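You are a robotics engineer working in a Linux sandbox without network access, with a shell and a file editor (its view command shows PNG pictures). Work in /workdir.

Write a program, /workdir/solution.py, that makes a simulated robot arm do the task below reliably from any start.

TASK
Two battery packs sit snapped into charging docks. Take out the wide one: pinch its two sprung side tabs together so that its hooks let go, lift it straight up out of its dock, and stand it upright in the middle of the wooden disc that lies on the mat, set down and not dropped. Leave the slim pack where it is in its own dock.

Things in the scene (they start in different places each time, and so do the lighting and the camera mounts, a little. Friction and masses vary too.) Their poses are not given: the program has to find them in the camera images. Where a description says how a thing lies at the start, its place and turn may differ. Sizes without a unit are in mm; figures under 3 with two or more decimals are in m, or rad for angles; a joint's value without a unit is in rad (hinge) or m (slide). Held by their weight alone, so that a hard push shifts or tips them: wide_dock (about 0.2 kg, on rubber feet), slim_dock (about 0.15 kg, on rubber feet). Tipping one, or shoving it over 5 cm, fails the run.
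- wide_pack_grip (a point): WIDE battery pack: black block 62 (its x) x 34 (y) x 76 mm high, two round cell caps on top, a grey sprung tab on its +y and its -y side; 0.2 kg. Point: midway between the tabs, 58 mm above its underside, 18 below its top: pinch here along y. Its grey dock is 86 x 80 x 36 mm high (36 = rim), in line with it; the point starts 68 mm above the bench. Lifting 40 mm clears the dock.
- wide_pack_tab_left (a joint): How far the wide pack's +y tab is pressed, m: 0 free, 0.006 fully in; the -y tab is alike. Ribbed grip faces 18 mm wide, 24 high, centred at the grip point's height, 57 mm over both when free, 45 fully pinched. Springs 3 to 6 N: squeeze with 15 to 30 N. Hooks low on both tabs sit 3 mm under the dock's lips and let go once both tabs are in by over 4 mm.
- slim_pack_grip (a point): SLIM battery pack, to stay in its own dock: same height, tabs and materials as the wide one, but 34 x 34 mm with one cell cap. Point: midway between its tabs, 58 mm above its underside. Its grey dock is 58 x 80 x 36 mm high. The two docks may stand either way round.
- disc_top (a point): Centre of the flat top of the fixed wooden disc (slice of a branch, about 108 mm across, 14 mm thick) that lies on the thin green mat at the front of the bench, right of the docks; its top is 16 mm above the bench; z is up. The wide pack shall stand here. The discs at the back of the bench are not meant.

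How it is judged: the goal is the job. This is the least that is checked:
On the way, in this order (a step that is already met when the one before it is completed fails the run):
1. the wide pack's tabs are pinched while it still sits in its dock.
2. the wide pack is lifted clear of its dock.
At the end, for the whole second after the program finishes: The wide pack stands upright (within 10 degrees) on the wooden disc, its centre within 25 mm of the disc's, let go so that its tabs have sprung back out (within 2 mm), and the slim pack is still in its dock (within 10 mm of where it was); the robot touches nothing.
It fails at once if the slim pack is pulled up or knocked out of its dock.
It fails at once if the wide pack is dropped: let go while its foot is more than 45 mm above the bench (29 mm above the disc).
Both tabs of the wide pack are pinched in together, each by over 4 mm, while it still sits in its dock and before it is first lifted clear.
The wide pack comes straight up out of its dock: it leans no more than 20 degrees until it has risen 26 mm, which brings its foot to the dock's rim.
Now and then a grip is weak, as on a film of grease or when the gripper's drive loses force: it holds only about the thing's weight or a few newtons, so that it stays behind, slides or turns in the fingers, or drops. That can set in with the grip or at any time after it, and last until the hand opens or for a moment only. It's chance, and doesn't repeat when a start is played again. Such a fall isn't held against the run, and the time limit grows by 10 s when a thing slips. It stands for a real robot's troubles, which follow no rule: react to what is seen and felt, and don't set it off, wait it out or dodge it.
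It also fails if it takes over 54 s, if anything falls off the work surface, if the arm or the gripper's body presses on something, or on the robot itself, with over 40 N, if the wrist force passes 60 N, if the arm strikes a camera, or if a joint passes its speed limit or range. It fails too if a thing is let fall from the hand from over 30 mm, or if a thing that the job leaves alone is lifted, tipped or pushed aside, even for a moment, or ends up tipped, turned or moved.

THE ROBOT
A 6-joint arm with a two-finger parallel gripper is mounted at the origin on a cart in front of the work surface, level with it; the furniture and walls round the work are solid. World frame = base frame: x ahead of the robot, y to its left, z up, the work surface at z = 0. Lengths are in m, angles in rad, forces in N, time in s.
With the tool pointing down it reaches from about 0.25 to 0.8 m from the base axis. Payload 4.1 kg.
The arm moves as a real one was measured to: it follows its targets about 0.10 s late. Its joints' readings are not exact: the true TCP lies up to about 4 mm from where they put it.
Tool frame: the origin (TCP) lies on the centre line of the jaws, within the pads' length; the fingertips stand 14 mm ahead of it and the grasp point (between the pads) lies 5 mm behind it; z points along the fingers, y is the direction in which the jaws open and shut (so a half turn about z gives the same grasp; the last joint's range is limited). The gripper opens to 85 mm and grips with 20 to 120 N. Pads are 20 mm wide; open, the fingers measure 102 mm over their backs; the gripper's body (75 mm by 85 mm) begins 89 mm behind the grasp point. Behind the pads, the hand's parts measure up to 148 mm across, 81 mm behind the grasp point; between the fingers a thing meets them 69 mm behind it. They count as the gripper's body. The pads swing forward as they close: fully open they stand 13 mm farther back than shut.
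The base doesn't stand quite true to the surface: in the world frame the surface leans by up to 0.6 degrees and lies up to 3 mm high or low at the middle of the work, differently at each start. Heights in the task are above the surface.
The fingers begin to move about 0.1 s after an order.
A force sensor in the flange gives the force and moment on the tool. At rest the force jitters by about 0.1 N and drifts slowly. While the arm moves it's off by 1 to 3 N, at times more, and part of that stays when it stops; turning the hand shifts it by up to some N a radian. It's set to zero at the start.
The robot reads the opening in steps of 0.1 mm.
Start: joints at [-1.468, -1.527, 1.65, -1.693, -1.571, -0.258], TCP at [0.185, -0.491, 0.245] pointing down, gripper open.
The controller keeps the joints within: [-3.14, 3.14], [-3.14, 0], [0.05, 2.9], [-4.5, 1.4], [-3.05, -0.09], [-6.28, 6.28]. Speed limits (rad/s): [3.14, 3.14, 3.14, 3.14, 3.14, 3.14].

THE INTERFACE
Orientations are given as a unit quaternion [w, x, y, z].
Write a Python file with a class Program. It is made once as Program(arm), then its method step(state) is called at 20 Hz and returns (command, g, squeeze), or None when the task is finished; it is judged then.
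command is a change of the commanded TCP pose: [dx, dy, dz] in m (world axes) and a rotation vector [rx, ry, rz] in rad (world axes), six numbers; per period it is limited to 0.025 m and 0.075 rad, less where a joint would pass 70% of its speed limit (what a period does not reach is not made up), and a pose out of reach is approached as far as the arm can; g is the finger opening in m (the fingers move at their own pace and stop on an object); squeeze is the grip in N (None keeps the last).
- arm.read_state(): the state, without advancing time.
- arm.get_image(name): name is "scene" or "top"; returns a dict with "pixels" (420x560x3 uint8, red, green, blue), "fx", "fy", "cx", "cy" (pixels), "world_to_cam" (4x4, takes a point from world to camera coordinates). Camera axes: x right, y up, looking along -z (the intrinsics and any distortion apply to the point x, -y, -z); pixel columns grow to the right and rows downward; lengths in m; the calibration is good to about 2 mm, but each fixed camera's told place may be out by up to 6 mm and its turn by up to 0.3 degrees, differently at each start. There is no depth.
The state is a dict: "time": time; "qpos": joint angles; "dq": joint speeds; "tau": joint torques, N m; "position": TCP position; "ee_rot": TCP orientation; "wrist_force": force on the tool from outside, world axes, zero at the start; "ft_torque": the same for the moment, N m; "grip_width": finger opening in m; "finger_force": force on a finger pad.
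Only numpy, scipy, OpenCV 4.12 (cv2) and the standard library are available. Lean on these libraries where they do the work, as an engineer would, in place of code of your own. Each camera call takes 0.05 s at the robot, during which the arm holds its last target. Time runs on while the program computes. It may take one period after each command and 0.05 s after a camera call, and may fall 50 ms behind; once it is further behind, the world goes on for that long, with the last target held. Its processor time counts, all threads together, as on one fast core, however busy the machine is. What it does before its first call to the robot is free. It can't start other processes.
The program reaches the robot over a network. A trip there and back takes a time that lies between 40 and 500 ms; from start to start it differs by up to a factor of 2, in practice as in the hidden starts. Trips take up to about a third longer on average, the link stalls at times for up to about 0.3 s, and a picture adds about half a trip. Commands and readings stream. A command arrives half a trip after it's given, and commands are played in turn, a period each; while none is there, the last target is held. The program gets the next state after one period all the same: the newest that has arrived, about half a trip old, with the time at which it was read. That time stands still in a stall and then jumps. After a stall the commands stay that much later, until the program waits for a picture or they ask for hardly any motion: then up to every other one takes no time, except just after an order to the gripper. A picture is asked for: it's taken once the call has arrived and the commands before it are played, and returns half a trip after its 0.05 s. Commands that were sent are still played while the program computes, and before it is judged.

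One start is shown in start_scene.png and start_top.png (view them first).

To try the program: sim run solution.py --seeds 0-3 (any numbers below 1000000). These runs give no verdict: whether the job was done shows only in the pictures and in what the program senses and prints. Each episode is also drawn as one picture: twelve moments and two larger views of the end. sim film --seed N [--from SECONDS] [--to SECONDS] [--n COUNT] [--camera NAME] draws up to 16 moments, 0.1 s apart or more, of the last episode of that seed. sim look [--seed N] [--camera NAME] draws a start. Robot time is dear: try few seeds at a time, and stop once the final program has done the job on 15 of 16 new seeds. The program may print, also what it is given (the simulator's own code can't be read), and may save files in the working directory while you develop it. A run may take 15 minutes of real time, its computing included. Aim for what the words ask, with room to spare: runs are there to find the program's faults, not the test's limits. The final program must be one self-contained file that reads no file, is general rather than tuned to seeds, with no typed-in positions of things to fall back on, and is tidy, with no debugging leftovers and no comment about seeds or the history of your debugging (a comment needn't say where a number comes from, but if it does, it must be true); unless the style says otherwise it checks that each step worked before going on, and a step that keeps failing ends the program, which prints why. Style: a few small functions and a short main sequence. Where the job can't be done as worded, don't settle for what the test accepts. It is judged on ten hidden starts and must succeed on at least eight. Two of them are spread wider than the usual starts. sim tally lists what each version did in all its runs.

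View /workdir/start_scene.png

View /workdir/start_top.png

```bash
cd /workdir; ls -la; sim --help; sim run --help; sim look --help; sim film --help; nproc; python3 -c "import matplotlib, PIL"
```

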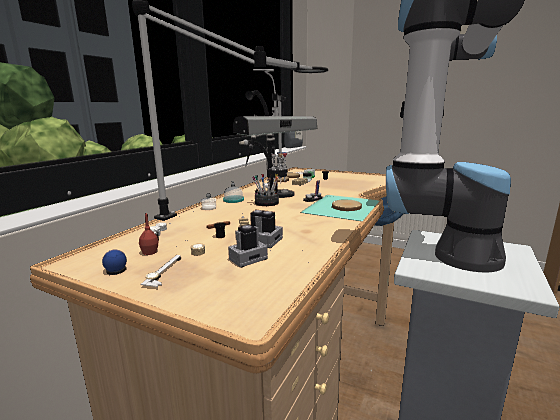

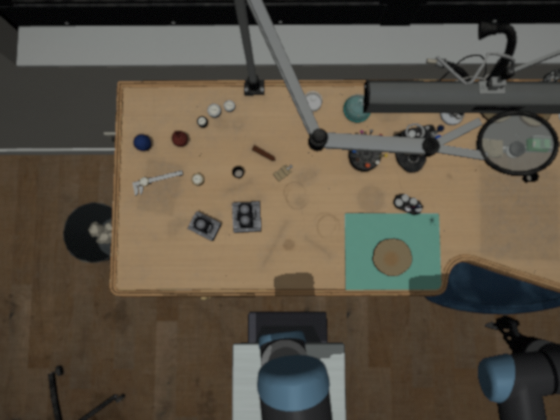

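```text
total 588
drwxr-xr-x  3 agent agent   4096 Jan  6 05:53 .
drwxr-xr-x 23 root  root    4096 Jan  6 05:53 ..
drwxr-xr-x  2 agent agent   4096 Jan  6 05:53 pics
-rw-r--r--  1 agent agent 349998 Jan  1  1970 start_scene.png
-rw-r--r--  1 agent agent 236256 Jan  1  1970 start_top.png
usage: sim [-h] {run,look,film,tally} ...

positional arguments:
  {run,look,film,tally}

options:
  -h, --help            show this help message and exit
usage: sim run [-h] [--seeds SEEDS] [--film] program

positional arguments:
  program

options:
  -h, --help     show this help message and exit
  --seeds SEEDS
  --film
usage: sim look [-h] [--seed SEED] [--camera CAMERA]

options:
  -h, --help       show this help message and exit
  --seed SEED
  --camera CAMERA
usage: sim film [-h] [--seed SEED] [--from START] [--to STOP] [--n N]
                [--camera CAMERA]

options:
  -h, --help       show this help message and exit
  --seed SEED
  --from START
  --to STOP
  --n N
  --camera CAMERA
4
Traceback (most recent call last):
  File "<string>", line 1, in <module>
    import matplotlib, PIL
ModuleNotFoundError: No module named 'matplotlib'
```

```bash
cd /workdir; mkdir -p data; sim look --seed 1; sim look --seed 2 --camera top; ls pics; sim tally
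cat > probe.py <<'E'
import numpy as np, pickle, time
class Program:
    def __init__(s, arm):
        s.arm=arm
    def step(s, st):
        print(st)
        d={}
        for n in ("top","scene"):
            d[n]=s.arm.get_image(n); print(n,{k:v for k,v in d[n].items() if k!='pixels'}, s.arm.read_state()['time'])
        d['top2']=s.arm.get_image('top')
        pickle.dump(d,open('data/%d.pkl'%(time.time()*1000),'wb'))
        return None
E
time sim run probe.py --seeds 0-1; ls data pics
```

```text
picture: /workdir/pics/look_1.png
picture: /workdir/pics/look_2.png
look_1.png
look_2.png
no runs yet
seed 0: ran (1.63 s)
  peaks (forces smoothed over 0.04 s; joint_speed as a share of its limit): {'wrist_N': 0.02, 'joint_speed': 0.0}
  printed:
    {'time': 0.0, 'qpos': array([-1.468104, -1.527096,  1.649604, -1.6932  , -1.5708  , -0.258108]), 'dq': array([-1.20039309e-05, -2.91968655e-04, -1.72377839e-03, -4.79946631e-04,
           -1.53107153e-03,  2.32560167e-04]), 'tau': array([-6.36006989e-02, -2.46411360e+01, -2.29616484e+01, -2.55706024e+00,
           -4.30244176e-04,  1.54247020e-02]), 'position': array([ 0.18532784, -0.49118744,  0.24515472]), 'ee_rot': array([-3.84432201e-05,  8.22503234e-01, -5.68760430e-01, -3.53059764e-05]), 'wrist_force': array([0., 0., 0.]), 'ft_torque': array([-7.99072540e-05, -1.12432059e-03,  6.80113219e-04]), 'finger_force': 0.0, 'grip_width': 0.085375}
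    top {'fx': 476.8511975248054, 'fy': 476.8511975248054, 'cx': 283.187620924784, 'cy': 213.86240444265692, 'world_to_cam': array([[ 0.00264792, -0.99999001, -0.00360024,  0.03523192],
           [ 0.99227837,  0.00218102,  0.12401164, -0.52907387],
           [-0.12400255, -0.00390081,  0.99227423, -1.32780386],
           [ 0.        ,  0.        ,  0.        ,  1.        ]])} 0.0917
    scene {'fx': 339.5291226106061, 'fy': 339.5291226106061, 'cx': 277.523201921578, 'cy': 208.63370661637936, 'world_to_cam': array([[-0.90313064, -0.42855225, -0.02641991,  0.44681707],
           [ 0.09414201, -0.25767874,  0.96163348, -0.11576825],
           [-0.41891804,  0.86599344,  0.27306234, -0.81809862],
           [ 0.        ,  0.        ,  0.        ,  1.        ]])} 0.2083
seed 1: ran (1.64 s)
  peaks (forces smoothed over 0.04 s; joint_speed as a share of its limit): {'wrist_N': 0.02, 'joint_speed': 0.0}
  printed:
    {'time': 0.0, 'qpos': array([-1.468104, -1.527096,  1.649604, -1.6932  , -1.5708  , -0.258096]), 'dq': array([-0.00016546,  0.00024678, -0.00080491,  0.00021534,  0.0018724 ,
            0.00124331]), 'tau': array([  0.24740239, -24.90500381, -22.91936809,  -2.5422223 ,
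             0.05704382,   0.03601295]), 'position': array([ 0.18532784, -0.49118744,  0.24515472]), 'ee_rot': array([-3.84430083e-05,  8.22499822e-01, -5.68765365e-01, -3.53062070e-05]), 'wrist_force': array([0., 0., 0.]), 'ft_torque': array([0.01303152, 0.00868718, 0.00491042]), 'finger_force': 0.0, 'grip_width': 0.085375}
    top {'fx': 476.8511975248054, 'fy': 476.8511975248054, 'cx': 283.187620924784, 'cy': 213.86240444265692, 'world_to_cam': array([[-0.01918354, -0.99980128,  0.0054223 ,  0.02861599],
           [ 0.99562309, -0.01860665,  0.09158855, -0.49514242],
           [-0.09146945,  0.00715556,  0.99578217, -1.33755288],
           [ 0.        ,  0.        ,  0.        ,  1.        ]])} 0.1
    scene {'fx': 339.5291226106061, 'fy': 339.5291226106061, 'cx': 277.523201921578, 'cy': 208.63370661637936, 'world_to_cam': array([[-0.88667892, -0.46237434,  0.00323425,  0.49107464],
           [ 0.13205101, -0.24651377,  0.96010077, -0.12328191],
           [-0.44312867,  0.8517282 ,  0.27963556, -0.81474323],
           [ 0.        ,  0.        ,  0.        ,  1.        ]])} 0.2167
2 run
data:
1799214829955.pkl
1799214830896.pkl

pics:
look_1.png
look_2.png

real	0m5.864s
user	0m0.034s
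sys	0m0.004s
```

```bash
cd /workdir; cat > crop.py <<'E'
import pickle,glob,cv2,numpy as np
rows=[]
for f in sorted(glob.glob('data/*.pkl')):
    d=pickle.load(open(f,'rb'))
    t=d['top']['pixels'][160:310,160:460]; s=d['scene']['pixels'][170:290,180:400]
    rows.append(np.hstack([cv2.resize(t,None,fx=3.2,fy=3.2,interpolation=cv2.INTER_CUBIC),cv2.resize(s,None,fx=4,fy=4,interpolation=cv2.INTER_CUBIC)]))
    print((d['top']['pixels'].astype(float)-d['top2']['pixels']).std())
    for n in ('top','scene'): print(np.linalg.inv(d[n]['world_to_cam'])[:3,3])
cv2.imwrite('c.png',np.vstack(rows)[:,:,::-1])
E
python3 crop.py; python3 -c "
import cv2;print(cv2.imread('pics/look_1.png').shape,cv2.imread('pics/look_2.png').shape)"
```

View /workdir/c.png

View /workdir/pics/look_1.png

```text
0.7851404799205777
[0.37117895 0.0289683  1.37710552]
[0.09066895 0.89060941 0.34460598]
0.7955069979488317
[0.36024419 0.03120598 1.38328371]
[0.07171657 0.87012148 0.34652342]
(420, 560, 3) (420, 560, 3)
```

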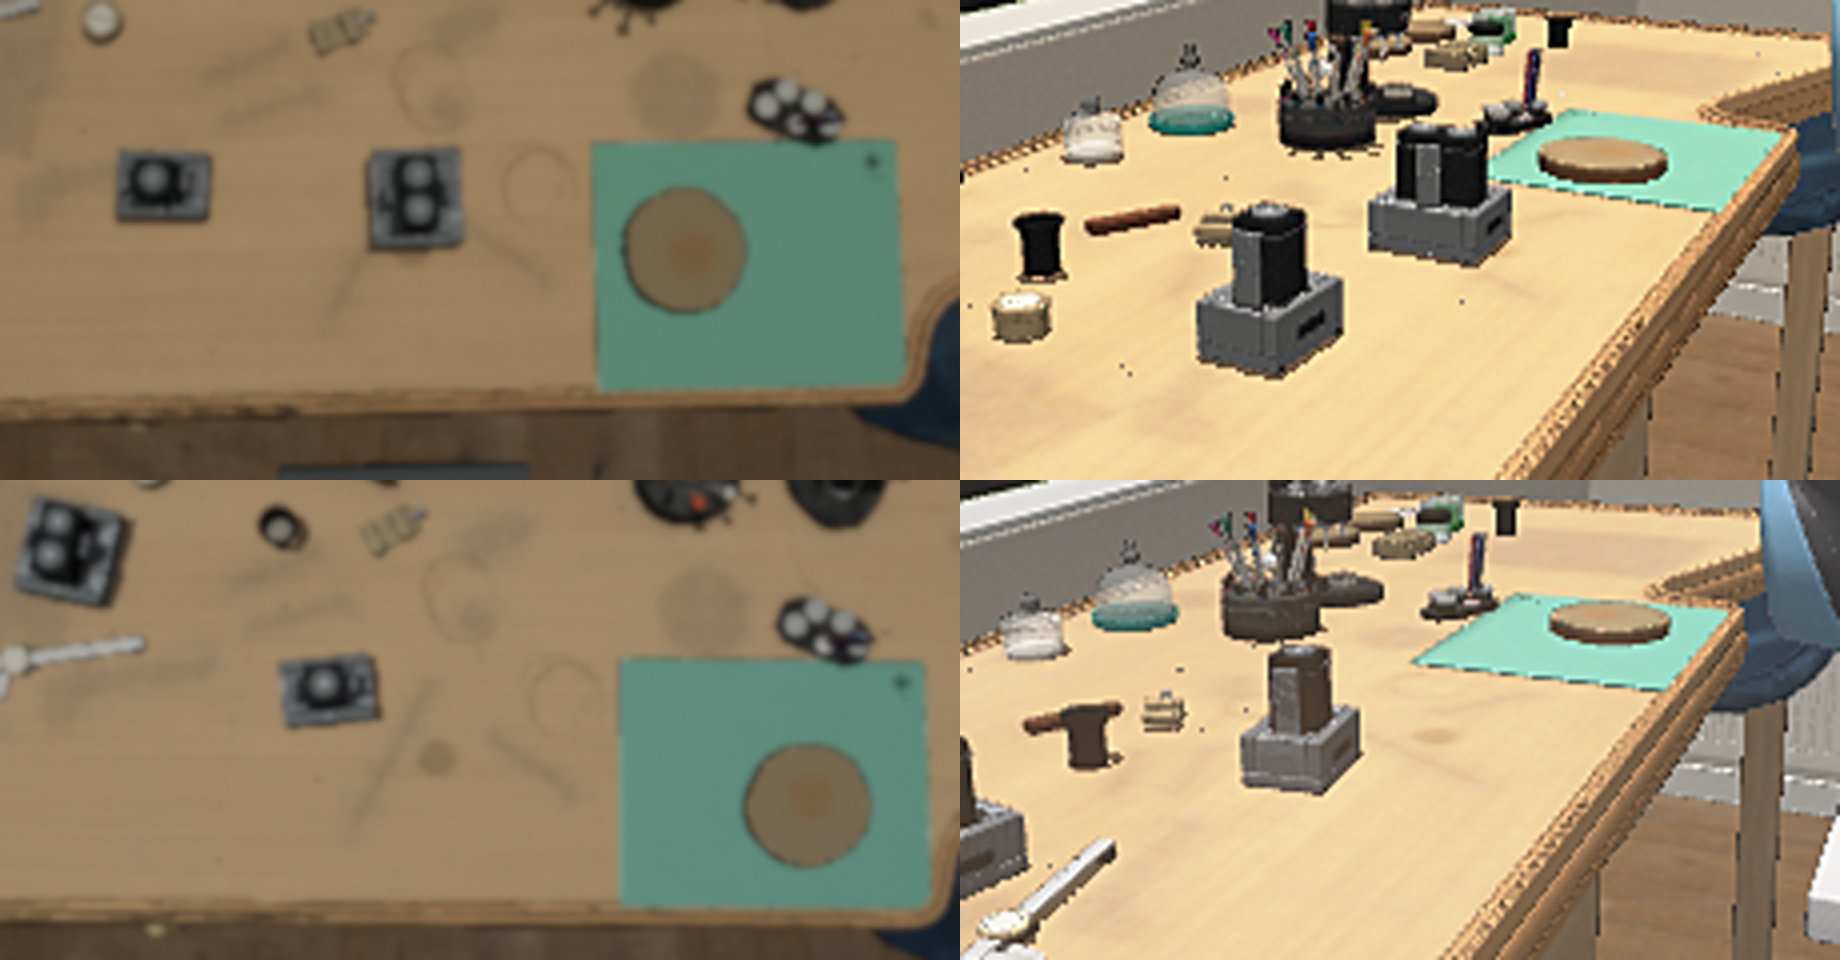

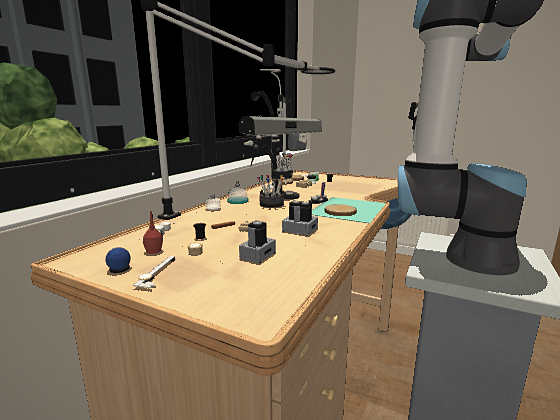

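```bash
cd /workdir; mkdir -p looks; for s in $(seq 2 25); do for c in top scene; do sim look --seed $s --camera $c >/dev/null; cp pics/look_$s.png looks/${c}_$s.png; done; done
python3 -c "
import cv2,numpy as np
im=[cv2.resize(cv2.imread(f'looks/top_{s}.png')[110:320,110:480],None,fx=1.3,fy=1.3,interpolation=cv2.INTER_CUBIC) for s in range(2,26)]
cv2.imwrite('c.png',np.vstack([np.hstack(im[i:i+4]) for i in range(0,24,4)]))
im=[cv2.resize(cv2.imread(f'looks/scene_{s}.png')[160:310,130:400],None,fx=1.8,fy=1.8,interpolation=cv2.INTER_CUBIC) for s in range(2,26)]
cv2.imwrite('c2.png',np.vstack([np.hstack(im[i:i+4]) for i in range(0,24,4)]))
"; sim tally
```

View /workdir/c.png

View /workdir/c2.png

```text
version 1, probe.py: 2 runs, on seeds 0-1; peak wrist force 0 N, highest fall 0 mm, largest shift of a thing to be left alone 0 mm
The program as it stands hasn't run.
```

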